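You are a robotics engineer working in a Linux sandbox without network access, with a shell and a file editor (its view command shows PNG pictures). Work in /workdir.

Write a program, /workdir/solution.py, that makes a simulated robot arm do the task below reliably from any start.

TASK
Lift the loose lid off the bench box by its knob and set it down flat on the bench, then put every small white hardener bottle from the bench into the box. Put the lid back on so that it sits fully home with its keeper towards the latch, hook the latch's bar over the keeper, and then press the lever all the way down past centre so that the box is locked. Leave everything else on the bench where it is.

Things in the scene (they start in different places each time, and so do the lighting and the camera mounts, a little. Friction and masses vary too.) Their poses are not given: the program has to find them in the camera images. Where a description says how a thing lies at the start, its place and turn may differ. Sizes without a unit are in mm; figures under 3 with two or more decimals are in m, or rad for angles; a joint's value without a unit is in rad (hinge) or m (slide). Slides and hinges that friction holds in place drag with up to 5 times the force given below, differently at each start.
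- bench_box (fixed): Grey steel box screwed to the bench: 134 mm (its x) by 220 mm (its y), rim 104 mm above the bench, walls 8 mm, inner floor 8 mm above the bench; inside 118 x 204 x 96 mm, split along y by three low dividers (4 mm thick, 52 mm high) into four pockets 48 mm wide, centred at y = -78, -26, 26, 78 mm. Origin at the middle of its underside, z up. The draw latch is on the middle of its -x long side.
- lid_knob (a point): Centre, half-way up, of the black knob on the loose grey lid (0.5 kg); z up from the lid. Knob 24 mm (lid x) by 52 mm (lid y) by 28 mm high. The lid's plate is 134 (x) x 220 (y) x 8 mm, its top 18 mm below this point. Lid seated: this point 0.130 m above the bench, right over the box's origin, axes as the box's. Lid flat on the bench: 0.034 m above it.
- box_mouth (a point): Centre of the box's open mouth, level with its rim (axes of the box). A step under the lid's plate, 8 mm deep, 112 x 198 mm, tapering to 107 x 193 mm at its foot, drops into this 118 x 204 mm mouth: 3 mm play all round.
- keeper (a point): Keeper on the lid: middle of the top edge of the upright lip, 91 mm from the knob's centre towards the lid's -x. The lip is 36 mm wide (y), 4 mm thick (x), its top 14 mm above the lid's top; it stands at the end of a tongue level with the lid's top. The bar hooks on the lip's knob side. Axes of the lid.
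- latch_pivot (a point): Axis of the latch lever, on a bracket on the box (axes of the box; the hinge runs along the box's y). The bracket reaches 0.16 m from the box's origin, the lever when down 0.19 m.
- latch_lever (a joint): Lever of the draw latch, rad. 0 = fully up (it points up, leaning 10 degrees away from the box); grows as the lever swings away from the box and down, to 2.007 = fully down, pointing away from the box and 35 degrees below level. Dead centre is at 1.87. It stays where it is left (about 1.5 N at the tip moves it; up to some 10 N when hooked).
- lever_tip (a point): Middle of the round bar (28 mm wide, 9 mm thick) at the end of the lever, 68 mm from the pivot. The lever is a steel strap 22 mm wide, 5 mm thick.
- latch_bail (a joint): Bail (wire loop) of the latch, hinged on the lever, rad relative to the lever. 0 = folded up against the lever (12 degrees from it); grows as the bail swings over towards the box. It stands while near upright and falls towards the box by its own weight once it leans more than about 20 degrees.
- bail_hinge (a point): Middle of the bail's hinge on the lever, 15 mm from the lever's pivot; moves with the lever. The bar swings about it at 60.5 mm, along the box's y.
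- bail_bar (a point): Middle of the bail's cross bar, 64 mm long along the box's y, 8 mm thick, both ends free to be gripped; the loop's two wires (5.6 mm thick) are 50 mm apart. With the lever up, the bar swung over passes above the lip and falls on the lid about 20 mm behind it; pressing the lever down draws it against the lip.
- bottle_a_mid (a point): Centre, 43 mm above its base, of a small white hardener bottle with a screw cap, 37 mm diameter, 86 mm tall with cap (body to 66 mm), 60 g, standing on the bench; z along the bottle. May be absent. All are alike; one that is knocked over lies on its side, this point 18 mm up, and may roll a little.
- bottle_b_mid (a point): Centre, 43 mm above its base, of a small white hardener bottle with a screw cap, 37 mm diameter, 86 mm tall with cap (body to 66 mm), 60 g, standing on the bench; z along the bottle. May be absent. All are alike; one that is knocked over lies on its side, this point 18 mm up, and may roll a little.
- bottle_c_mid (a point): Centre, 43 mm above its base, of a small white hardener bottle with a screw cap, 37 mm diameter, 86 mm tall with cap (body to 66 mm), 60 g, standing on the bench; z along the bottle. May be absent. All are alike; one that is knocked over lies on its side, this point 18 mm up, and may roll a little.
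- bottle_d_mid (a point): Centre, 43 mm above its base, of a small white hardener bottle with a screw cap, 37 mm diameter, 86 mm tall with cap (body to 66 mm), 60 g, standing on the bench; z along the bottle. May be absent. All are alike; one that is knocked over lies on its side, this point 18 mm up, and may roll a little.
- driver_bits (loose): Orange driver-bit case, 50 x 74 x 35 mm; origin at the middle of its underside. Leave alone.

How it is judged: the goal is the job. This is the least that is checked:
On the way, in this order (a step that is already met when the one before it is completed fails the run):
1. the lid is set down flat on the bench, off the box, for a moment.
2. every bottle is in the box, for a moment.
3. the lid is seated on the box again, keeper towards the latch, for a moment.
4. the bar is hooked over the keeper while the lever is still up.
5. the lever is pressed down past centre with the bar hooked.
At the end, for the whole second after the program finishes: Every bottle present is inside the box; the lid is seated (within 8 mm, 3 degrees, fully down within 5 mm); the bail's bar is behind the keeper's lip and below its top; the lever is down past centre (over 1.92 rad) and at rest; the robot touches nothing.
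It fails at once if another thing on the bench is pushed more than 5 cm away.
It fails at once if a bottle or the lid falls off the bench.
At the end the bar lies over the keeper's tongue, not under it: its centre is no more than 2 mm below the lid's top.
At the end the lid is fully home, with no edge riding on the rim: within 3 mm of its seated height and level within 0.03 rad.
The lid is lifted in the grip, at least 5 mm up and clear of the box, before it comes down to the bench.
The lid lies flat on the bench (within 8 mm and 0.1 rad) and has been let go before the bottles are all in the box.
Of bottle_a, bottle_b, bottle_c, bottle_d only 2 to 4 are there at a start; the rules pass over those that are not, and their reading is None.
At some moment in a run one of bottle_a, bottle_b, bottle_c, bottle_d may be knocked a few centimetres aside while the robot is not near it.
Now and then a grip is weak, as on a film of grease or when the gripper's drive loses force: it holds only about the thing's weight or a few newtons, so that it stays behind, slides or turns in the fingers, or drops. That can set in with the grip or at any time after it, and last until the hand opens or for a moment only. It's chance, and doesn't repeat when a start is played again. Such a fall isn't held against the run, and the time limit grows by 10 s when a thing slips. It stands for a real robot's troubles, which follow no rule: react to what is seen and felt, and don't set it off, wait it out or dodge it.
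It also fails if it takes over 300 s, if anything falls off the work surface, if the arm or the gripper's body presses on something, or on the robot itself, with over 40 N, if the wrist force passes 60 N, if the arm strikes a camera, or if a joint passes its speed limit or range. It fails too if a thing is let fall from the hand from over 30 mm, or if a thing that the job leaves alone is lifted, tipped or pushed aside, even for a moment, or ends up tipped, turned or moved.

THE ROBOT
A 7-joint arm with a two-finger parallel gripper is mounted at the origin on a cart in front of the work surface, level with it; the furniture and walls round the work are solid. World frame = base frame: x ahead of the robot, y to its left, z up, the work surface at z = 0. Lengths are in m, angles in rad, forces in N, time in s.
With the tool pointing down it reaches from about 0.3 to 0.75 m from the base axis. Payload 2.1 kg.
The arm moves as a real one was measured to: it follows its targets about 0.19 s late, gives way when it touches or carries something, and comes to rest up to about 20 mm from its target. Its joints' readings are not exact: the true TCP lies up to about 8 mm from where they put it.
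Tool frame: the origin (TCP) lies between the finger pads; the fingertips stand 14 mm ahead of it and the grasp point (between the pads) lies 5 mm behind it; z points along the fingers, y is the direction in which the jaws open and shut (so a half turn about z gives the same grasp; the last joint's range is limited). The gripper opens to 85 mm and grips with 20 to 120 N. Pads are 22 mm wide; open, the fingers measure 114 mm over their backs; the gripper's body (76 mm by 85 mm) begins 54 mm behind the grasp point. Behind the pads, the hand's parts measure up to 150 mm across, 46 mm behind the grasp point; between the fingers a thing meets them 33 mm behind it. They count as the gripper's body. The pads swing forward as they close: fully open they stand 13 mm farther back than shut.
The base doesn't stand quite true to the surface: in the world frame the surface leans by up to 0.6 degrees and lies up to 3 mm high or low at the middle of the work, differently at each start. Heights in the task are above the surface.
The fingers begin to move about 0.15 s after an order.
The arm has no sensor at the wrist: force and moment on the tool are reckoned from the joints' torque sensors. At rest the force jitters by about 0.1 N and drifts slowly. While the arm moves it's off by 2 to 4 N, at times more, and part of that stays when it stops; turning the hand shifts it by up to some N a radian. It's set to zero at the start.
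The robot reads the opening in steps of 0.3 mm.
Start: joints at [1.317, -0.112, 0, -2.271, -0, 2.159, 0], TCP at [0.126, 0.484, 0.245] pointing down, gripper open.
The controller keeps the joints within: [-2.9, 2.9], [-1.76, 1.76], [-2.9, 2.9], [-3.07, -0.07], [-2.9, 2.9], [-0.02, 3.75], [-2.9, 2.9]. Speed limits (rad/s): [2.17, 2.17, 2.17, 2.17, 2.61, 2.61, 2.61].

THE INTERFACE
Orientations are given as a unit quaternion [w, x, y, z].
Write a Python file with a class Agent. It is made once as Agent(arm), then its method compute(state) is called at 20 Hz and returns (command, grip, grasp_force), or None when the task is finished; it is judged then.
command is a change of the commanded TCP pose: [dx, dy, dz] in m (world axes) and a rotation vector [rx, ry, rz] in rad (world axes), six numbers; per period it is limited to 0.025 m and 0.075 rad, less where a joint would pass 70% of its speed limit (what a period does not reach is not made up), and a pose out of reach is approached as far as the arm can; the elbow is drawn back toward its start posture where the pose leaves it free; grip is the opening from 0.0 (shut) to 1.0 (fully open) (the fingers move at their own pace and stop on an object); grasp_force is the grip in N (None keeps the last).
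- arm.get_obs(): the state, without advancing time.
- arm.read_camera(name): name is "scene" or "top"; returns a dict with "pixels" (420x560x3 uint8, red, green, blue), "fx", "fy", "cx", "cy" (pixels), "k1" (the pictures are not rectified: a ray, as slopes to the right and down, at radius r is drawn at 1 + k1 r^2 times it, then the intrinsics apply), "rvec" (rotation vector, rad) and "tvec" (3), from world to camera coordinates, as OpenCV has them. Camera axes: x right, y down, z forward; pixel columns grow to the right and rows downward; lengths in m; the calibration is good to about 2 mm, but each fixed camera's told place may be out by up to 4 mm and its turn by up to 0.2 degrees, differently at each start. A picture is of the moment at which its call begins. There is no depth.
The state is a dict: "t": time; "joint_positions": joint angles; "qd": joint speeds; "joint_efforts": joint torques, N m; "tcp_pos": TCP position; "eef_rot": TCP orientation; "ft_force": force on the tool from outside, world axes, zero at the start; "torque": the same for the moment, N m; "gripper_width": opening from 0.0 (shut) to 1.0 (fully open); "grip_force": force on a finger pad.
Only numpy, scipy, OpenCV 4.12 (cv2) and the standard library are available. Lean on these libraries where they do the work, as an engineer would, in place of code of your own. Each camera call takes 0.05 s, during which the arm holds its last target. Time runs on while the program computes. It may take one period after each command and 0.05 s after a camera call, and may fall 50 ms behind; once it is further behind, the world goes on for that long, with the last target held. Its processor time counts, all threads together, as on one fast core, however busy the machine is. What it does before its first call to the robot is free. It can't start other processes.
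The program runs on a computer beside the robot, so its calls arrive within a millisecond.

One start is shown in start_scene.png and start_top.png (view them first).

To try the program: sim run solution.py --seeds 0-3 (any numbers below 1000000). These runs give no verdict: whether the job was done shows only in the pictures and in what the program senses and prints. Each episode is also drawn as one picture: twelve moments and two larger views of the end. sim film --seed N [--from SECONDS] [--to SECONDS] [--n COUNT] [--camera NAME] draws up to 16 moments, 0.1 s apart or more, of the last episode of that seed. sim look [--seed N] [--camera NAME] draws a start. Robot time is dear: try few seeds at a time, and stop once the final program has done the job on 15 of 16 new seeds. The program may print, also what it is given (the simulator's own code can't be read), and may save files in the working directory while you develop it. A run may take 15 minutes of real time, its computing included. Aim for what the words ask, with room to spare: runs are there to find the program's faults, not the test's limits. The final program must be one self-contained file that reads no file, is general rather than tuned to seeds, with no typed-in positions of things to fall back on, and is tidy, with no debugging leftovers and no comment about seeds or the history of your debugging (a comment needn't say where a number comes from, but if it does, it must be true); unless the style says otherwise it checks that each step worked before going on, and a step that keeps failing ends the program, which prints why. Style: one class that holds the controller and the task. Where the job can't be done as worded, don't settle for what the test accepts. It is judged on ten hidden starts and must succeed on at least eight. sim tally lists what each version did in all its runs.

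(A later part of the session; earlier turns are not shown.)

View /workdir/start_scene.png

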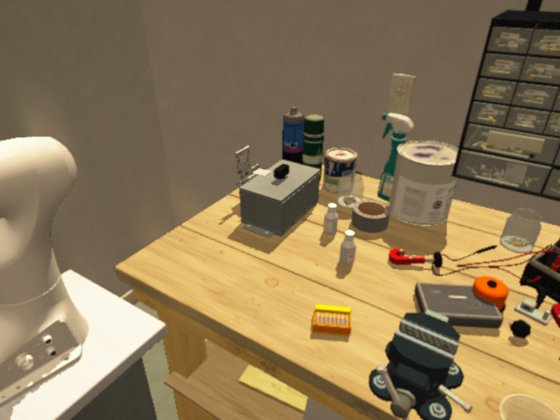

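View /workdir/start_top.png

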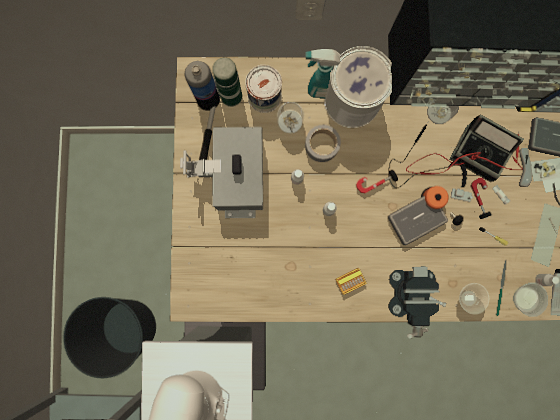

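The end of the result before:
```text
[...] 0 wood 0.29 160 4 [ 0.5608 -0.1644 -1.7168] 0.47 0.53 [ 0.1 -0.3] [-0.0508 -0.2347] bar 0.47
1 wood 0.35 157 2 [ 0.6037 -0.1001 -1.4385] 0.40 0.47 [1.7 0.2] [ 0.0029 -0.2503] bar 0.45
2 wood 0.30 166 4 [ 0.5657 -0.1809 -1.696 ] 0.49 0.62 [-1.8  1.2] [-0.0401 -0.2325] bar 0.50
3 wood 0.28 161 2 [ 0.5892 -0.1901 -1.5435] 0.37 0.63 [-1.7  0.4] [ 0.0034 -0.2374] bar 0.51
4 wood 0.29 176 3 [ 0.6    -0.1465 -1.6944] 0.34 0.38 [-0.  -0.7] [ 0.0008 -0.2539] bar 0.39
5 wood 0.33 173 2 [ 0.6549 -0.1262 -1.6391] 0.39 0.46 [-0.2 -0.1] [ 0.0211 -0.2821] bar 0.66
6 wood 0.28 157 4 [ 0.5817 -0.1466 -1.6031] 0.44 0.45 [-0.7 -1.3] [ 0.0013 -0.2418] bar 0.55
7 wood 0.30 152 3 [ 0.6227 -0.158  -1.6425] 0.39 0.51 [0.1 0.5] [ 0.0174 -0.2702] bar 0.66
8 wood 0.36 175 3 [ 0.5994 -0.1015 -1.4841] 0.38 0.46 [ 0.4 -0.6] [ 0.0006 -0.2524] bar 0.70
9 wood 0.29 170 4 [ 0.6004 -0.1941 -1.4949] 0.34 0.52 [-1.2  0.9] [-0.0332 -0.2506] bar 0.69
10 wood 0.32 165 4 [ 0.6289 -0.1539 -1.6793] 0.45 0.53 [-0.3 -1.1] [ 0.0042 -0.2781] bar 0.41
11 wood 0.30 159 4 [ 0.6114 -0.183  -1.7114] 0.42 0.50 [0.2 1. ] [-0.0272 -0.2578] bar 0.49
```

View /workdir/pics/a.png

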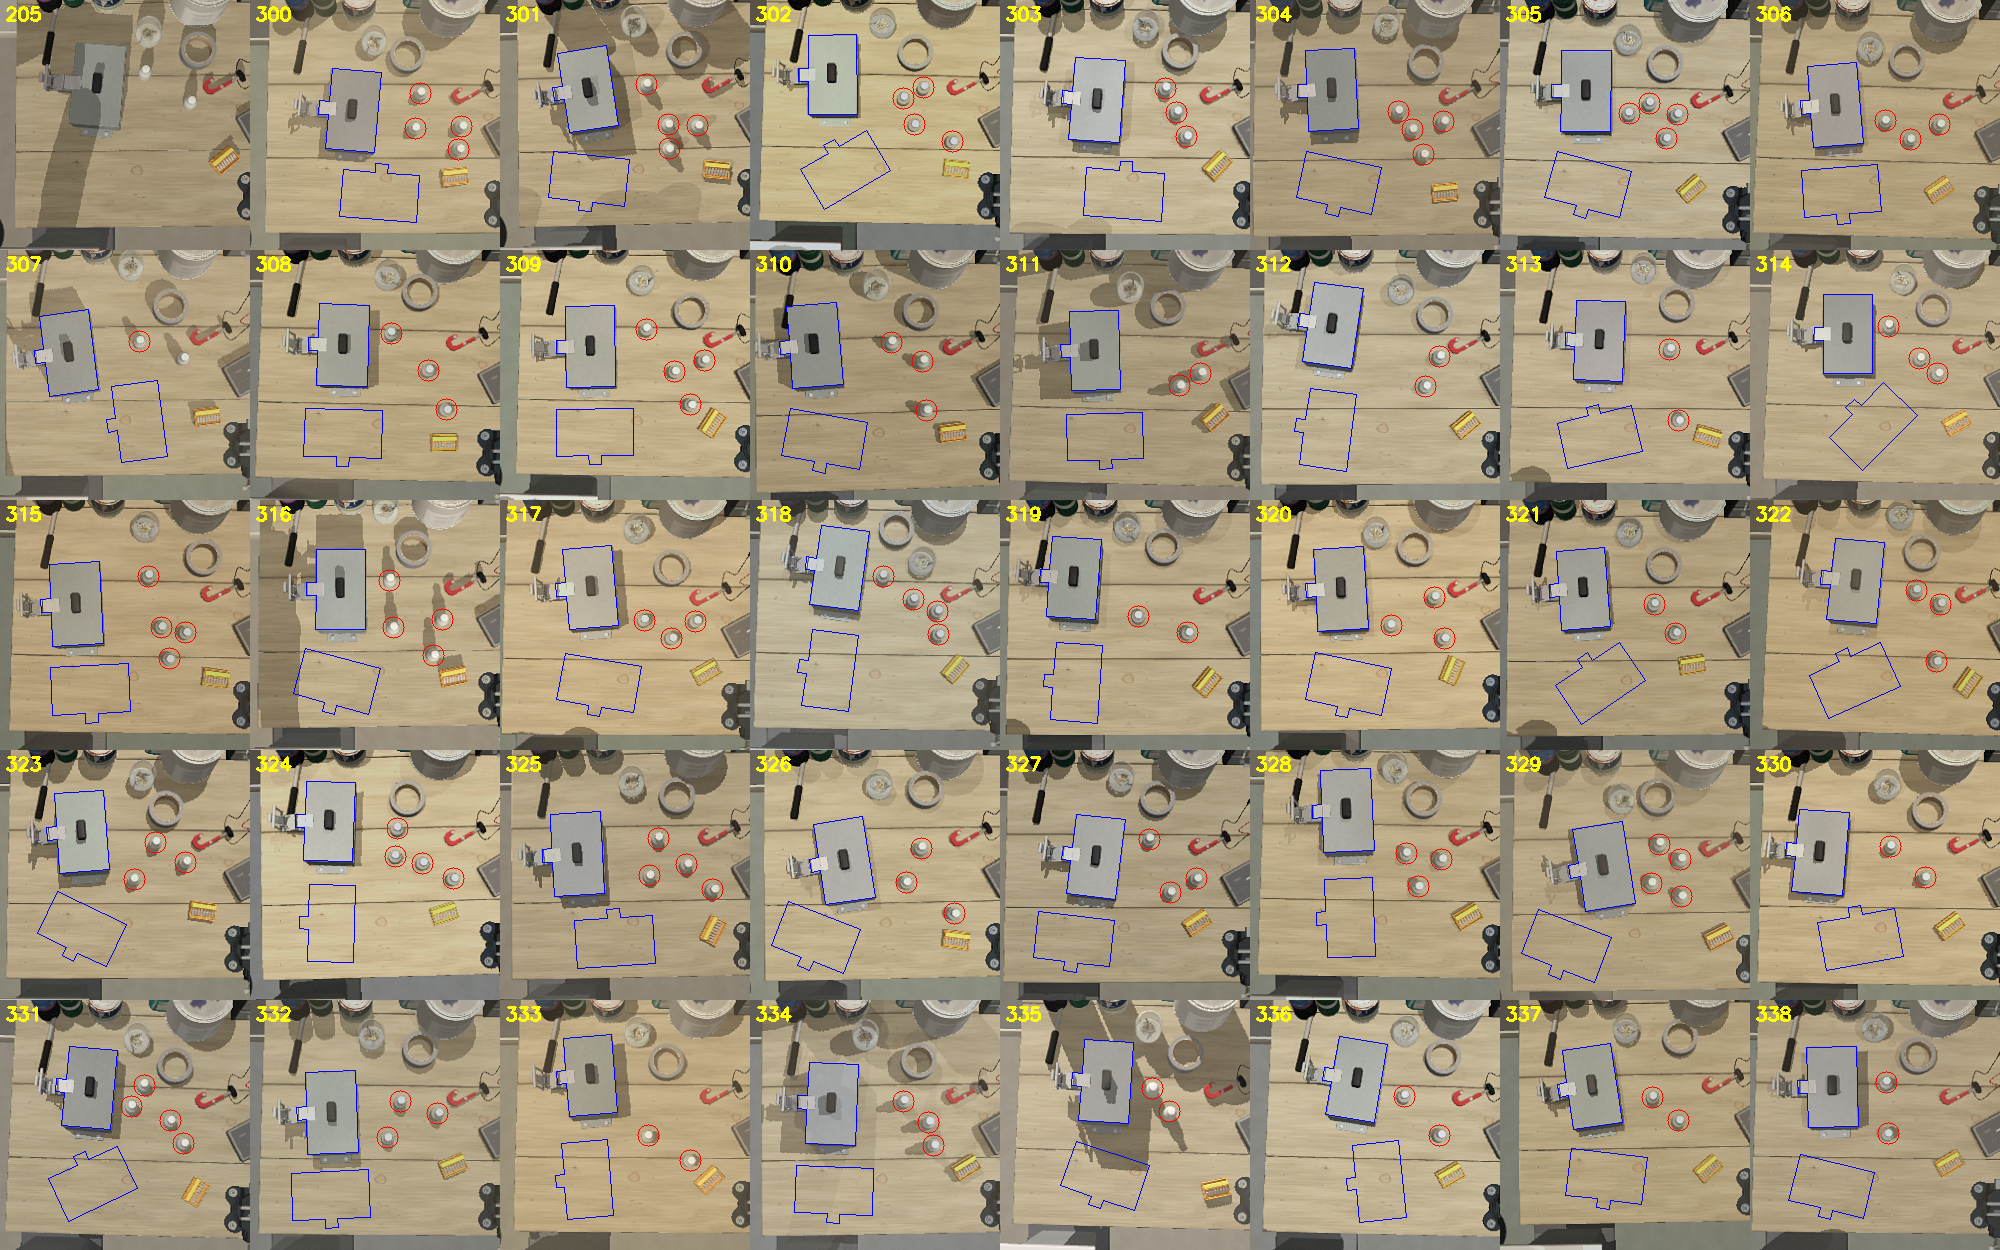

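```bash
cd /workdir && cat solution.py
```

```bash
cd /workdir && cat dev/t7.py dev/t6.py dev/off.py dev/mk.py dev/ends.py; ls data | head -100
```

```text
"""Open the bench box, stow the hardener bottles, put the lid back and latch it.

Things are located in the top camera's frame; the scene camera is aligned to it on the lid, and the
arm's readings are aligned to it by touching the lid and the box's walls. A pose is the array
(x, y, z, yaw, tilt about x, tilt about y). Motions are generators that yield one command a period.
"""
from collections import deque
from itertools import product

import cv2
import numpy as np
from scipy import ndimage
from scipy.optimize import differential_evolution
from scipy.spatial import cKDTree
from scipy.spatial.transform import Rotation

# Arm and hand
DT = 0.05
LAG_STEPS = 5
SERVO_P, SERVO_I = 0.3, 0.13
BIAS_LIMIT = np.repeat([0.03, 0.08], 3)
STROKE = 0.085
REACH = (0.27, 0.78)
TRAVEL_Z = 0.245
LOOK_POSE = np.array([0.36, 0.23, 0.26, 0.0, 0.0, 0.0])  # clear of both cameras' view of the bench
UP = np.array([0.0, 0.0, 1.0])

# Box, lid and latch, in their own axes
BOX_HALF = np.array([0.067, 0.110])
MOUTH_HALF = np.array([0.059, 0.102])
RIM_Z, DIVIDER_Z, FLOOR_Z = 0.104, 0.060, 0.008
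POCKETS_Y = np.array([-0.078, -0.026, 0.026, 0.078])
KNOB_SEATED_Z, KNOB_BENCH_Z = 0.130, 0.034
KNOB_OVER_PLATE, KNOB_HALF_HEIGHT = 0.018, 0.014
LID_SHAPE = np.array([[-0.067, -0.11], [0.067, -0.11], [0.067, 0.11], [-0.067, 0.11],
                      [-0.067, 0.018], [-0.093, 0.018], [-0.093, -0.018], [-0.067, -0.018]])
LATCH_PIVOT = np.array([-0.1255, 0.0, 0.091])
LATCH_TOP_Z = 0.175

# Bottles
BOTTLE_HEIGHT, BOTTLE_RADIUS, CAP_RADIUS = 0.086, 0.0185, 0.0105
CAP_GRIP_Z = 0.083
CAP_OPENING, BODY_OPENING = 0.045, 0.054


class Agent:
    def __init__(self, arm):
        self.arm = arm
        self.task = self.run()
        self.ref = None                     # pose the hand is being led along
        self.shift = np.zeros(3)            # arm's readings minus the top camera's frame
        self.scene_shift = np.zeros(2)      # correction of the scene camera, pixels
        self.bias, self.error = np.zeros(6), np.zeros(6)
        self.forces, self.pad_forces = deque(maxlen=6), deque(maxlen=2)
        self.grip, self.grip_force = 1.0, 60.0
        self.top = self.scene = None        # latest pictures
        self.box = self.lid = None          # poses of the box's origin and of the lid's knob
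        self.wood = None                    # the bench's colour in the top camera

    def compute(self, state):
        self.state = state
        self.rot = Rotation.from_quat(state["eef_rot"], scalar_first=True)
        self.forces.append(np.asarray(state["ft_force"]))
        self.pad_forces.append(state["grip_force"])
        if self.ref is None:
            axis = self.rot.apply([1, 0, 0])
            self.ref = np.r_[self.pos, np.arctan2(axis[1], axis[0]), 0, 0]
            self.past = deque([self.ref] * LAG_STEPS, maxlen=LAG_STEPS)
            self.sent_pos, self.sent_rot = self.pos, self.rot
        try:
            return next(self.task), self.grip, self.grip_force
        except StopIteration:
            return None
        except RuntimeError as why:
            self.say(f"stopping: {why}")
            return None

    def say(self, text):
        print(f"{self.state['t']:5.1f} s  {text}")

    # -------------------------------------------------------------------- task
    def run(self):
        self.survey()
        yield from self.park_lid()
        yield from self.feel_box()
        yield from self.stow_bottles()
        yield from self.seat_lid()
        yield from self.hook_bar()
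        yield from self.lock_lever()
        self.say("done: the box is locked")

    def survey(self):
        self.snap()
        lid = self.find_seated_lid()
        self.box = lid * [1, 1, 0, 1, 1, 1]
        self.align_scene_camera(lid)
        bottles = self.standing_bottles()
        if not bottles:
            raise RuntimeError("no bottle is to be seen on the bench")
        self.bottle_count = len(bottles)
        self.note_background(bottles)
        self.bar_contrast = self.standing_bar_contrast()
        self.lid, self.lid_place = lid, self.choose_lid_place(bottles)
        self.say(f"box at {self.box[:2].round(3)}, {len(bottles)} bottles")

    def park_lid(self):
        for _ in range(5):
            yield from self.carry_lid(self.lid_place)
            yield from self.look()
            self.lid = self.find_lid()
            if self.lid_is_at(self.lid_place, 0.025, 0.3):
                self.box = self.fit_rim()
                self.empty_box = self.top["light"]
                self.say("the lid is on the bench")
                return
            self.say("the lid is not at its place on the bench")
        raise RuntimeError("the lid could not be set down on the bench")

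    def stow_bottles(self):
        for _ in range(self.bottle_count + 11):
            yield from self.look()
            standing, stowed = self.standing_bottles(), self.standing_bottles(in_box=True)
            strays, lying = self.fallen_bottles(standing + stowed)
            inside = [self.pocket_of(bottle) for bottle in stowed]
            # The cap of a bottle lying in a pocket can pass for an upright bottle: count such a pocket once.
            inside += {self.pocket_of(bottle) for bottle in lying} - set(inside)
            self.say(f"bottles: {len(inside)} in the box, {len(standing)} standing, {len(strays)} fallen")
            askew = [stray for stray in strays if stray[2] > DIVIDER_Z]
            free = [y for y in POCKETS_Y if y not in inside]
            if standing and free and not askew:
                bottle = min(standing, key=lambda b: np.linalg.norm(b - self.box[:3]))
                pocket = min(free, key=lambda y: abs(y - self.in_box_frame(bottle)[1]))
                others = [b for b in standing + stowed if b is not bottle]
                yield from self.stow(bottle, pocket, self.obstacles(others))
            elif askew or (strays and len(inside) < self.bottle_count):
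                yield from self.recover((askew or strays)[0], self.obstacles(standing + stowed))
            elif not standing and len(stowed + lying) >= self.bottle_count:
                return
        raise RuntimeError("not every bottle could be found and put in the box")

    def seat_lid(self):
        seat = np.r_[self.on_box(0, 0, KNOB_SEATED_Z), self.box[3:]]
        self.lid = self.find_lid()
        for _ in range(5):
            if self.standing_bar_contrast() < 0.4 * self.bar_contrast:
                raise RuntimeError("the bail has fallen into the lid's way")
            yield from self.carry_lid(seat)
            yield from self.look()
            self.lid = self.find_lid()
            if self.lid_is_at(seat, 0.009, 0.05) and (yield from self.lid_is_home()):
                self.say("the lid is seated")
                return
            self.say("the lid is not seated")
        raise RuntimeError("the lid could not be seated")

    def hook_bar(self):
        self.unhooked = self.top["rgb"]
        for _ in range(3):
            yield from self.swing_bail()
            yield from self.look()
            if self.bar_lies_on_keeper():
                self.say("the bar is over the keeper")
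                return
            self.say("the bar is not over the keeper")
        raise RuntimeError("the bar could not be hooked over the keeper")

    def lock_lever(self):
        for _ in range(3):
            yield from self.tip_lever()
            if (yield from self.press_lever()):
                break
            self.say("the lever did not reach its stop")
        else:
            yield from self.rise()
            raise RuntimeError("the lever could not be pressed past centre")
        yield from self.look()
        if not self.bar_lies_on_keeper():
            raise RuntimeError("the bar has come off the keeper")

    # --------------------------------------------------------------------- lid
    def lid_is_at(self, goal, distance, angle):
        off = self.lid - goal
        return (np.linalg.norm(off[:2]) < distance and abs(off[2]) < 0.005
                and abs(self.wrap(off[3])) < angle and np.linalg.norm(off[4:]) < 0.06)

    def grasp_knob(self, yaw, square_up):
        """Feel for the plate with open fingers, then close on the knob just above it."""
        lid, self.grip = self.lid, 1.0
        normal = self.body_rot(lid).apply(UP)
        plate = lid[:3] + normal * (self.tip_lead(STROKE) - KNOB_OVER_PLATE)
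        first_yaw = self.quarter_turn(yaw, lid) if square_up else yaw
        yield from self.travel(np.r_[plate + 0.05 * normal, first_yaw, lid[4:]])
        yield from self.settle(0.003)
        short = yield from self.feel(plate, 0.02, force=5)
        if short is None or short > 0.02:
            return False
        if not self.shift.any():  # the first touch is on the seated lid, whose height is known
            self.shift = short * UP
            self.relax()
            short = 0.0
        yield from self.move(plate + (short + 0.016) * normal)
        yield from self.settle(0.0015)
        if square_up and not (yield from self.square_up(yaw, STROKE)):
            return False
        yield from self.jaws(0, 100)
        self.relax()
        return 0.018 < self.width < 0.03

    def carry_lid(self, goal):
        lid = self.lid
        turn = self.wrap(goal[3] - lid[3])
        yaw = self.wrist_yaw(lid[3] + np.pi / 2 + turn / 2, lid, goal) - turn / 2
        height = KNOB_SEATED_Z + 0.036
        square_up = lid[2] < KNOB_BENCH_Z + 0.015 and goal[2] > RIM_Z
        if (yield from self.grasp_knob(yaw, square_up)) and (yield from self.lift(height)):
            if self.ref[4:].any():
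                yield from self.move(np.r_[self.ref[:4], 0, 0], until=self.empty_handed)
            # Near the box the lid keeps to the box's long axis, which clears the latch.
            away = self.in_box_frame(max(lid[:3], goal[:3], key=lambda p: np.linalg.norm((p - self.box[:3])[:2])))
            gate_yaw = yaw + turn / 2 + self.wrap(self.box[3] - lid[3] - turn / 2)
            gate = np.r_[self.on_box(0, np.clip(away[1], -0.19, 0.19), height), gate_yaw, 0, 0]
            yield from self.move(np.r_[goal[:2], height, yaw + turn, 0, 0], via=gate, speed=0.2, until=self.empty_handed)
            yield from self.move(np.r_[goal[:2], height - 0.01], until=self.empty_handed)
            yield from self.settle(0.001 if goal[2] > RIM_Z else 0.004)
            short = yield from self.set_down(goal[:3] - 0.001 * UP, force=11)
            if short is not None and short > 0.004:  # let a lid that has turned in the fingers come level
                self.grip_force = 20
                yield from self.wait(0.4, servo=False)
                yield from self.set_down(goal[:3] - 0.001 * UP, force=9)
        yield from self.release(0.06)

    def lid_is_home(self):
        """Press on the plate near two opposite corners: an edge riding on the rim raises one by 6 mm or more."""
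        self.grip = 0.0
        z = KNOB_SEATED_Z - KNOB_OVER_PLATE + self.tip_lead(0)
        for side, cruise in ((-1, TRAVEL_Z), (1, z + 0.055)):
            spot = self.on_box(0.04 * side, 0.07 * side, z)
            yield from self.travel(np.r_[spot + 0.02 * UP, self.box_yaw(), 0, 0], cruise)
            yield from self.wait(0.3)
            short = yield from self.feel(spot, 0.008)
            if short is None or short > 0.003:
                return False
            self.say(f"the lid's corner is {1000 * short:.1f} mm from its seated height")
        return True

    def feel_box(self):
        """Touch the four inner walls to learn where the arm's readings put the box."""
        self.grip = 0.0
        z = RIM_Z - 0.012 + self.tip_lead(0)
        yield from self.travel(np.r_[self.on_box(0, 0, z), self.box_yaw(), 0, 0])
        for axis, finger_half in ((0, 0.012), (1, 0.011)):
            way = np.eye(3)[axis]
            offsets = []
            for side, margin in ((1, 0.022), (-1, 0.01)):
                wall = way * (side * (MOUTH_HALF[axis] - finger_half) + sum(offsets)) + z * UP
                yield from self.move(self.on_box(*(wall - side * margin * way)))
                yield from self.wait(0.3)
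                short = yield from self.feel(self.on_box(*wall), margin)
                if short is None or (offsets and abs(short) > 0.006):
                    raise RuntimeError("the box's walls are not felt where they are seen")
                offsets.append(sum(offsets) - side * short)
            self.shift = self.shift + self.body_rot(self.box).apply(way * np.mean(offsets))
            self.relax()
        yield from self.move(self.on_box(0, -0.07, z + 0.005))

    # ----------------------------------------------------------------- bottles
    def stow(self, bottle, pocket, obstacles):
        yaw = self.box_yaw()
        grasp = bottle + CAP_GRIP_Z * UP
        turns = np.radians(np.arange(-90, 90, 15))
        gaps = self.hand_gap(np.array([np.r_[grasp, yaw + t, 0, 0] for t in turns]), CAP_OPENING, obstacles)
        roomy = gaps.min() > 0.006
        first_yaw = (self.quarter_turn(yaw, bottle) if roomy
                     else yaw + turns[np.argmax(np.minimum(gaps, 0.012) - 0.001 * np.abs(turns))])
        self.grip = CAP_OPENING / STROKE
        yield from self.travel(np.r_[grasp + 0.04 * UP, first_yaw, 0, 0])
        yield from self.settle(0.002)
        if not (yield from self.move(grasp, speed=0.05, guard=True)):
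            return
        yield from self.settle(0.0015)
        if roomy and not (yield from self.square_up(yaw, CAP_OPENING)):
            return
        yield from self.jaws(0, 40)
        start = self.in_box_frame(bottle)
        height = CAP_GRIP_Z + 0.025 + (LATCH_TOP_Z if start[0] < -BOX_HALF[0] else RIM_Z)
        if (yield from self.lift(height)):
            # Coming in along the pocket keeps the bottle off the dividers should it slip.
            lane = np.r_[self.on_box(np.clip(start[0], 0, 0.12), pocket, height), yaw, 0, 0]
            yield from self.move(np.r_[self.on_box(0, pocket, height), yaw, 0, 0], via=lane, until=self.empty_handed)
            if not (yield from self.insert(pocket)):
                self.say("the bottle does not go into its pocket; putting it back")
                yield from self.rise(height)
                yield from self.move(np.r_[grasp[:2], height, yaw if roomy else first_yaw, 0, 0])
                yield from self.set_down(grasp)
        yield from self.release(CAP_OPENING)

    def insert(self, pocket):
        """Lower the held bottle into a pocket; False if it keeps landing on an edge."""
        z = CAP_GRIP_Z + RIM_Z + 0.012
        for aside in (0.0, 0.004, -0.004):
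            yield from self.move(self.on_box(0, pocket + aside, z), until=self.empty_handed)
            yield from self.settle(0.0015)
            short = yield from self.set_down(self.on_box(0, pocket + aside, FLOOR_Z + CAP_GRIP_Z))
            if short is None or short < 0.025:
                return True
            z = self.pos[2] + 0.015
        return False

    def recover(self, stray, obstacles):
< truncated lines 310-733 >
.../ [view["fx"], view["fy"]]
        straight = cv2.undistortPoints(slopes.reshape(-1, 1, 2), np.eye(3), np.array([view["k1"], 0, 0, 0]))
        rays = np.insert(straight.reshape(slopes.shape), 2, 1, axis=-1) @ view["R"]
        eye = -view["R"].T @ view["tvec"]
        return eye + rays * ((z - eye[2]) / rays[..., 2])[..., None]

    def sample(self, view, layer, points):
        """Values of a layer (a name in the view, or a picture) at world points."""
        image = view[layer] if isinstance(layer, str) else layer
        pixels = self.project(view, points).astype(np.float32)
        values = cv2.remap(image, pixels.reshape(-1, pixels.shape[-2], 2), None, cv2.INTER_LINEAR,
                           borderMode=cv2.BORDER_REPLICATE)
        return values.reshape(pixels.shape[:-1] + image.shape[2:])

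    def silhouette(self, bodies, margin):
        """Top-camera mask of convex bodies given by their points, grown by `margin` pixels."""
        mask = np.zeros(self.top["light"].shape, np.uint8)
        for points in bodies:
            cv2.fillConvexPoly(mask, cv2.convexHull(np.round(self.project(self.top, points)).astype(np.int32)), 1)
        return cv2.dilate(mask, cv2.getStructuringElement(cv2.MORPH_ELLIPSE, (2 * margin + 1,) * 2)) > 0

    @staticmethod
    def best_pose(score, pose, spread, rounds=20):
        """The pose within `spread` of `pose` that scores highest, and its score."""
        free = np.nonzero(spread)[0]

        def expand(steps):
            poses = np.tile(np.asarray(pose, float), (steps.shape[1], 1))
            poses[:, free] += steps.T * np.asarray(spread)[free]
            return poses

        found = differential_evolution(lambda steps: -score(expand(steps)), [(-1, 1)] * len(free), maxiter=rounds,
                                       vectorized=True, updating="deferred", tol=0, polish=False, rng=0)
        return expand(found.x[:, None])[0], -found.fun

    # ------------------------------------------------------ seeing lid and box
    def plate_score(self, view, poses, band):
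        """How well an even colour ends at the lid's outline."""
        points, normals = self.outline(BOX_HALF, -KNOB_OVER_PLATE)
        outside, inside, deep = (self.sample(view, "rgb", self.place(poses, points + d * band * normals))
                                 for d in (1, -1, -2.5))
        return (np.tanh(np.linalg.norm(outside - deep, axis=-1) / 40)
                - np.tanh(np.linalg.norm(inside - deep, axis=-1) / 40)).mean(-1)

    def edge_score(self, view, poses, half=BOX_HALF, z=-KNOB_OVER_PLATE):
        """Colour step across a rectangle's outline: sharper than plate_score, but only near the right pose."""
        points, normals = self.outline(half, z)
        outside, inside = (self.sample(view, "rgb", self.place(poses, points + d * normals)) for d in (0.0012, -0.0012))
        return np.sqrt(np.linalg.norm(outside - inside, axis=-1)).mean(-1)

    def knob_pixels(self):
        """Dark blobs of the knob's size with even grey round them, likeliest first."""
        light = self.top["light"]
        dark = np.uint8(light < 0.6 * cv2.medianBlur(np.uint8(np.minimum(light, 255)), 31))
        dark = cv2.morphologyEx(dark, cv2.MORPH_OPEN, np.ones((5, 5), np.uint8))
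        found = []
        for contour in cv2.findContours(dark, cv2.RETR_LIST, cv2.CHAIN_APPROX_NONE)[0]:
            pixel, size, _ = cv2.minAreaRect(contour)
            spot = self.backproject(pixel, KNOB_SEATED_Z)
            around = spot + self.ring(0.042, 0)
            if (5 < min(size) < 22 and 11 < max(size) < 34 and REACH[0] - 0.04 < np.hypot(*spot[:2]) < REACH[1]
                    and self.sample(self.top, "grey", around).mean() > 0.8):
                lights = self.sample(self.top, "light", around)
                found.append((np.mean(np.abs(lights / np.median(lights) - 1)), pixel))
        return [pixel for _, pixel in sorted(found)[:3]]

    def fit_level_lid(self, pixel, z):
        pose = np.r_[self.backproject(pixel, z + 0.007)[:2], z, 0, 0, 0]
        pose, _ = self.best_pose(lambda p: self.plate_score(self.top, p, 0.005), pose, [0.006, 0.006, 0, 1.7, 0, 0], 15)
        pose, score = self.best_pose(lambda p: self.plate_score(self.top, p, 0.002), pose, [0.005, 0.005, 0, 0.06, 0, 0])
        pose, _ = self.best_pose(lambda p: self.edge_score(self.top, p), pose, [0.0035, 0.0035, 0, 0.02, 0, 0])
        return pose, score

    def fit_leaning_lid(self, pixel):
        """Full pose of a lid that has fallen anyhow, from both cameras."""
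        ray = self.backproject(pixel, np.arange(0.025, 0.18, 0.003))
        knob = ray[np.argmin(self.sample(self.scene, "light", ray[:, None] + self.ring(0.008, 0)).mean(-1))]

        def score(band):
            return lambda p: (self.plate_score(self.top, p, band) + self.plate_score(self.scene, p, band)) / 2

        fits = []
        for yaw in np.arange(4) * np.pi / 4:
            pose, _ = self.best_pose(score(0.007), np.r_[knob, yaw, 0, 0], [0.008, 0.008, 0.012, 0.5, 1, 1], 25)
            fits.append(self.best_pose(score(0.003), pose, [0.007, 0.007, 0.01, 0.08, 0.12, 0.12], 20))
        return max(fits, key=lambda fit: fit[1])

    def face_keeper(self, pose):
        """Turn a lid's pose by half a turn if the bright tongue is on its other side."""
        tongue = list(product((-0.055, -0.061, -0.075, -0.082), (-0.01, 0, 0.01), [-KNOB_OVER_PLATE]))
        poses = np.array([pose, pose + [0, 0, 0, np.pi, 0, 0]])
        shine = self.sample(self.top, self.top["light"] * self.top["grey"], self.place(poses, tongue))
        pose = poses[np.argmax(shine.mean(-1))]
        pose[3] = self.wrap(pose[3])
        return pose

    def find_seated_lid(self):
        fits = [self.fit_level_lid(pixel, KNOB_SEATED_Z) for pixel in self.knob_pixels()]
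        pose, score = max(fits, key=lambda fit: fit[1], default=(None, 0))
        if score < 0.22:
            raise RuntimeError("the box is not to be seen")
        return self.face_keeper(pose)

    def find_lid(self):
        pixels = self.knob_pixels()
        for pixel, z in product(pixels, (KNOB_BENCH_Z, KNOB_SEATED_Z)):
            pose, score = self.fit_level_lid(pixel, z)
            if score > 0.22 and self.plate_score(self.scene, pose, 0.004) > 0.25:
                return self.face_keeper(pose)
        for pixel in pixels:
            pose, score = self.fit_leaning_lid(pixel)
            if score > 0.25:
                return self.face_keeper(pose)
        raise RuntimeError("the lid is not to be seen, or lies with its knob out of reach")

    def align_scene_camera(self, lid):
        seen, _ = self.best_pose(lambda p: self.plate_score(self.scene, p, 0.003), lid, [0.025, 0.025, 0, 0, 0, 0], 25)
        seen, _ = self.best_pose(lambda p: self.edge_score(self.scene, p), seen, [0.004, 0.004, 0, 0, 0, 0])
        self.scene_shift = self.project(self.scene, seen[:3]) - self.project(self.scene, lid[:3])
        self.scene["centre"] = self.scene["centre"] + self.scene_shift

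    def fit_rim(self):
        return self.best_pose(lambda p: sum(self.edge_score(self.top, p, half, RIM_Z) for half in (BOX_HALF, MOUTH_HALF)),
                              self.box, [0.004, 0.004, 0, 0.025, 0, 0], 25)[0]

    # ---------------------------------------------------------- seeing bottles
    def box_mask(self, margin):
        corners = list(product(BOX_HALF[0] * np.array([-1, 1]), BOX_HALF[1] * np.array([-1, 1]), (0, RIM_Z + 0.008)))
        return self.silhouette([self.place(self.box, corners)], margin)

    def note_background(self, bottles):
        """Remember which pixels show bench when the bottles are gone, and where the things to leave alone stand."""
        gone = self.silhouette([bottle + self.bottle_shape() for bottle in bottles], 3)
        bare = ndimage.binary_closing(self.top["bare"] > 0, np.ones((3, 3))) | gone
        self.bench_mask = ndimage.binary_erosion(bare)
        self.steel_light = np.percentile(self.top["light"][self.box_mask(0)], 80)
        fittings = [self.place(self.box, list(product(*sides))) for sides in
                    (((-0.17, 0), (-0.035, 0.035), (0, LATCH_TOP_Z)), ((-0.045, 0.045), (-0.137, 0.137), (0,)))]
        points = self.bench_grid()
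        taken = self.sample(self.top, np.float32(~(bare | self.box_mask(3) | self.silhouette(fittings, 3))), points) > 0.5
        taken = ndimage.binary_opening(taken, np.ones((2, 2)))
        low = self.sample(self.top, "warmth", points) > self.wood  # the orange and red things
        self.clutter = [(0.04, points[taken & low]), (0.12, points[taken & ~low])]

    def standing_bottles(self, in_box=False):
        """Base points of the upright bottles: a bright round cap on darker, grey shoulders."""
        top, found = self.top, []
        floor = FLOOR_Z if in_box else 0.0
        blue = np.log(top["rgb"][..., 2] + 30)
        spot = cv2.GaussianBlur(blue, (0, 0), 2.2) - cv2.GaussianBlur(blue, (0, 0), 4.0)
        pixels = np.argwhere((spot == ndimage.maximum_filter(spot, 7)) & (spot > 0.04))[:, ::-1]
        bases = self.backproject(pixels, floor + BOTTLE_HEIGHT) - BOTTLE_HEIGHT * UP
        over_box = np.all(np.abs(self.in_box_frame(bases)[:, :2]) < BOX_HALF, axis=1)
        radius = np.linalg.norm(bases[:, :2], axis=1)
        other_grey = top["grey"] * ~self.box_mask(1)
        nudges = np.array(list(product(np.linspace(-0.004, 0.004, 17), np.linspace(-0.004, 0.004, 17), [0])))
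        for base in bases[(over_box == in_box) & (radius > REACH[0]) & (radius < REACH[1])]:
            inner, outer = (self.sample(top, "light", (base + nudges)[:, None] + self.ring(r, BOTTLE_HEIGHT))
                            for r in (0.008, 0.013))
            base = base + nudges[np.argmax((inner - outer).mean(-1))]
            cap_points = base + np.r_[self.ring(0.006, BOTTLE_HEIGHT), self.ring(0.002, BOTTLE_HEIGHT)]
            cap = self.sample(top, "light", cap_points)
            shoulder = self.sample(top, "light", base + self.ring(0.014, BOTTLE_HEIGHT)) / cap.mean()
            if not (cap.min() > 0.7 * self.wood_light and np.percentile(shoulder, 80) < 0.9 and np.median(shoulder) > 0.5
                    and self.sample(top, "grey", base + self.ring(0.013, 0.05)).mean() > 0.9):
                continue
            if in_box:
                upright = (cap.mean() > 1.1 * self.sample(top, self.empty_box, cap_points).mean()
                           and abs(self.in_box_frame(base)[1] - self.pocket_of(base)) < 0.011)
            else:
                side = self.sample(self.scene, "light", base + np.outer([0.02, 0.03, 0.04, 0.06], UP))
                crown = self.sample(self.scene, "light", base + self.ring(0.004, BOTTLE_HEIGHT))
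                upright = (self.sample(top, other_grey, base + self.ring(0.028, 0.04)).mean() < 0.33
                           and crown.mean() > 1.1 * side.min())
            if upright and all(np.linalg.norm(base - other) > 0.025 for other in found):
                found.append(base)
        return found

    def fallen_bottles(self, upright):
        """Poses of bottles lying on the bench or askew on the box, and points of those lying safely in a pocket."""
        top = self.top
        brighter = self.box_mask(0) & (top["light"] > 1.13 * self.empty_box)
        if len(upright) >= self.bottle_count:  # none seems missing, so a shifting shadow must not pass for one
            brighter &= top["light"] > 1.1 * self.steel_light
        lid = self.place(self.lid, [(x, y, z) for x, y in LID_SHAPE for z in (-KNOB_OVER_PLATE, -KNOB_BENCH_Z)])
        known = self.silhouette([lid] + [bottle + self.bottle_shape() for bottle in upright], 2)
        fresh = (top["grey"] > 0) & (self.bench_mask | brighter) & ~known
        labels, count = ndimage.label(ndimage.binary_closing(ndimage.binary_opening(fresh, np.ones((3, 3))), iterations=2))
        strays, lying = [], []
        for label in range(1, count + 1):
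            pixels = np.argwhere(labels == label)[:, ::-1]
            if len(pixels) < 50:
                continue
            points = self.backproject(pixels, DIVIDER_Z + BOTTLE_RADIUS)
            middle = points.mean(0)
            axis = np.linalg.eigh(np.cov(points[:, :2].T))[1][:, 1]
            yaw = np.arctan2(axis[1], axis[0])
            if np.all(np.abs(self.in_box_frame(middle)[:2]) < BOX_HALF):
                low = self.backproject(pixels, FLOOR_Z + 2 * BOTTLE_RADIUS)
                across = np.abs(self.in_box_frame(low)[:, 1] - self.pocket_of(low.mean(0)))
                if np.percentile(across, 90) < 0.02:
                    lying.append(low.mean(0))
                else:
                    strays.append(np.r_[middle, yaw, 0, 0])
            elif len(pixels) > 120 and REACH[0] < np.hypot(*middle[:2]) < REACH[1]:
                strays.append(self.fit_lying_bottle(np.float32(fresh), self.backproject(pixels.mean(0), BOTTLE_RADIUS)))
        return strays, lying

    def fit_lying_bottle(self, mask, near):
        along, across = np.array(list(product(np.arange(-0.05, 0.051, 0.004), np.arange(-0.026, 0.027, 0.004)))).T
        half_width = np.interp(along, [0.01, 0.023], [BOTTLE_RADIUS, CAP_RADIUS])
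        weights = np.where((np.abs(along) < BOTTLE_HEIGHT / 2) & (np.abs(across) < half_width), 1.0, -1.0)
        points = np.c_[along, across, np.zeros_like(along)]
        fits = [self.best_pose(lambda p: self.sample(self.top, mask, self.place(p, points)) @ weights,
                               np.r_[near, yaw, 0, 0], [0.025, 0.025, 0, 1, 0, 0]) for yaw in np.arange(4) * np.pi / 2]
        return max(fits, key=lambda fit: fit[1])[0]

    # -------------------------------------------------------- seeing the latch
    def standing_bar_contrast(self):
        """Strength of the bright line that the bar makes while the bail stands, in both cameras."""
        bars = np.array([[(x, y, z) for y in np.linspace(-0.028, 0.028, 15)]
                         for x, z in product(np.arange(-0.155, -0.105, 0.001), np.arange(0.156, 0.174, 0.001))])
        contrast = 0.0
        for view, aside in ((self.top, [0.007, 0, 0]), (self.scene, [0, 0, 0.009])):
            on, left, right = (self.sample(view, "light", self.place(self.box, bars + side * np.array(aside)))
                               for side in (0, 1, -1))
            contrast = contrast + np.percentile(np.log(2 * on / (left + right)), 25, axis=-1)
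        return contrast.max()

    def bar_lies_on_keeper(self):
        """The bar has left its upright place, and both its ends have appeared beside the keeper's tongue."""
        ends = np.array([[[(x, side * y, 0.116) for y in np.linspace(0.022, 0.03, 5)] for side in (-1, 1)]
                         for x in np.arange(-0.087, -0.062, 0.001)])
        change = np.linalg.norm(self.top["rgb"] - self.unhooked, axis=-1)
        seen = self.sample(self.top, change, self.place(self.box, ends)).mean(-1).min(-1).max()
        return seen > 15 and self.standing_bar_contrast() < 0.6 * self.bar_contrast
```

```text
from off import *
S=[205]+list(range(300,339))+list(range(12)); ims=[]
for i in S:
    arm=Arm(); arm.d=load(i); a=Agent(arm); a.state={'t':0}; a.say=lambda s:0
    im=arm.d['top']['pixels'][...,::-1].copy()
    try:
        a.survey(); print(i,'wood %.2f %.0f'%(a.wood,a.wood_light),a.bottle_count,a.lid[[0,1,3]],'%.2f %.2f'%(a.plate_score(a.top,a.lid,.002),a.plate_score(a.scene,a.lid,.004)),a.scene_shift.round(1),a.in_box_frame(a.lid_place[:3])[:2],'bar %.2f'%a.bar_contrast)
        for b in a.standing_bottles(): cv2.circle(im,tuple(a.project(a.top,b+[0,0,.05]).round().astype(int)),11,(0,0,255))
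        for p in (a.lid,a.lid_place): cv2.polylines(im,[a.project(a.top,a.place(p,np.c_[LID_SHAPE,np.full(8,-.018)])).round().astype(np.int32)],True,(255,0,0))
    except RuntimeError as e: print(i,'wood %.2f %.0f'%(a.wood,a.wood_light),e)
    im=im[85:335,160:410].copy(); cv2.putText(im,str(i),(5,20),0,.6,(0,255,255),2); ims.append(im)
cv2.imwrite('pics/a.png',np.vstack([np.hstack(ims[i:i+8]) for i in range(0,40,8)]))
from off import *
for f in map(int,sys.argv[1:]):
    r=pickle.load(open(f'data/run_{f}.pkl','rb')); arm=Arm(); arm.d=r['shots'][0]; a=Agent(arm); a.state={'t':0}; a.survey()
    tl=[m[0] for m in r['msgs'] if 'is on the bench' in m[1]][0]; tb=[m[0] for m in r['msgs'] if m[1].startswith('bottles')]
    print(r['shift']*1e3)
    for s in r['shots']:
        arm.d=s
        if s['t']==tl: a.snap(); a.lid=a.find_lid(); a.box=a.fit_rim(); a.empty_box=a.top['light']
        if s['t'] in tb:
            a.snap(); st,sw=a.standing_bottles(),a.standing_bottles(True); x,l=a.fallen_bottles(st+sw)
            if x: print(s['t'],[(a.in_box_frame(p[:3]),p[3]-a.box[3]) for p in x])
    print([(a.in_box_frame(b)[:2]-[0,a.pocket_of(b)])*1e3 for b in sw])
import sys; sys.path.insert(0,'/workdir')
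from u import *; import solution, time
from solution import *
np.set_printoptions(precision=4,suppress=True,linewidth=200)
class Arm:
    def read_camera(s,n): return s.d[n]
def agent(d):
    arm=Arm(); arm.d=d; a=Agent(arm); a.state={'t':0}; a.snap(); return a
import sys
src=open('/workdir/solution.py').read()
extra=open(sys.argv[1]).read() if len(sys.argv)>1 else ''
open('/workdir/dev/dbg.py','w').write(src+'''
import pickle,time,sys,traceback
np.set_printoptions(precision=4,suppress=True,linewidth=200)
Base=Agent
class Agent(Base):
    def __init__(s,arm):
        s.log=[]; s.shots=[]; s.msgs=[]; s.name=None; super().__init__(arm)
    def say(s,t):
        s.msgs.append((s.state['t'],t)); super().say(t)
    def snap(s):
        super().snap()
        k=('pixels','fx','fy','cx','cy','k1','rvec','tvec')
        s.shots.append(dict(t=s.state['t'],top={a:s.top[a] for a in k},scene={a:s.scene[a] for a in k}))
    def compute(s,st):
        try: r=super().compute(st)
        except Exception: traceback.print_exc(file=sys.stdout); r=None
        s.log.append(dict(st,ref=s.ref,due=s.past[0],pos=s.pos,bias=s.bias.copy(),grip=s.grip))
        if r is None or (st['t']>295 and s.name is None) or len(s.log)%400==0:
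            s.name='/workdir/data/run_%d.pkl'%(abs(s.shots[0]['top']['tvec'][0])*1e6)
            pickle.dump(dict(log=s.log,shots=s.shots,msgs=s.msgs,box=getattr(s,'box',None),shift=s.shift,scene_shift=s.scene_shift),open(s.name,'wb'))
            if r is None: print(s.name)
        return r
'''+extra)
import cv2,sys,glob,numpy as np
cols=[]
for s in sys.argv[1:]:
    im=cv2.imread(sorted(glob.glob(f'pics/film_*_{s}.png'))[-1])
    a=cv2.resize(im[60:200,90:260],(480,395),interpolation=cv2.INTER_CUBIC); cv2.putText(a,s+' start',(5,25),0,.8,(0,255,255),2)
    b=cv2.resize(im[780:1010,180:460],(480,395),interpolation=cv2.INTER_CUBIC); c=cv2.resize(im[795:1075,780:1120],(480,395),interpolation=cv2.INTER_CUBIC)
    cols.append(np.vstack([a,c,b]))
cv2.imwrite('pics/a.png',np.hstack(cols))
probe.pkl
run_198860.pkl
run_221615.pkl
run_222274.pkl
run_225499.pkl
run_227075.pkl
run_231893.pkl
run_235408.pkl
run_254845.pkl
run_264726.pkl
s0.pkl
s1.pkl
s10.pkl
s11.pkl
s2.pkl
s205.pkl
s3.pkl
s300.pkl
s301.pkl
s302.pkl
s303.pkl
s304.pkl
s305.pkl
s306.pkl
s307.pkl
s308.pkl
s309.pkl
s310.pkl
s311.pkl
s312.pkl
s313.pkl
s314.pkl
s315.pkl
s316.pkl
s317.pkl
s318.pkl
s319.pkl
s320.pkl
s321.pkl
s322.pkl
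s323.pkl
s324.pkl
s325.pkl
s326.pkl
s327.pkl
s328.pkl
s329.pkl
s330.pkl
s331.pkl
s332.pkl
s333.pkl
s334.pkl
s335.pkl
s336.pkl
s337.pkl
s338.pkl
s4.pkl
s5.pkl
s6.pkl
s7.pkl
s8.pkl
s9.pkl
```

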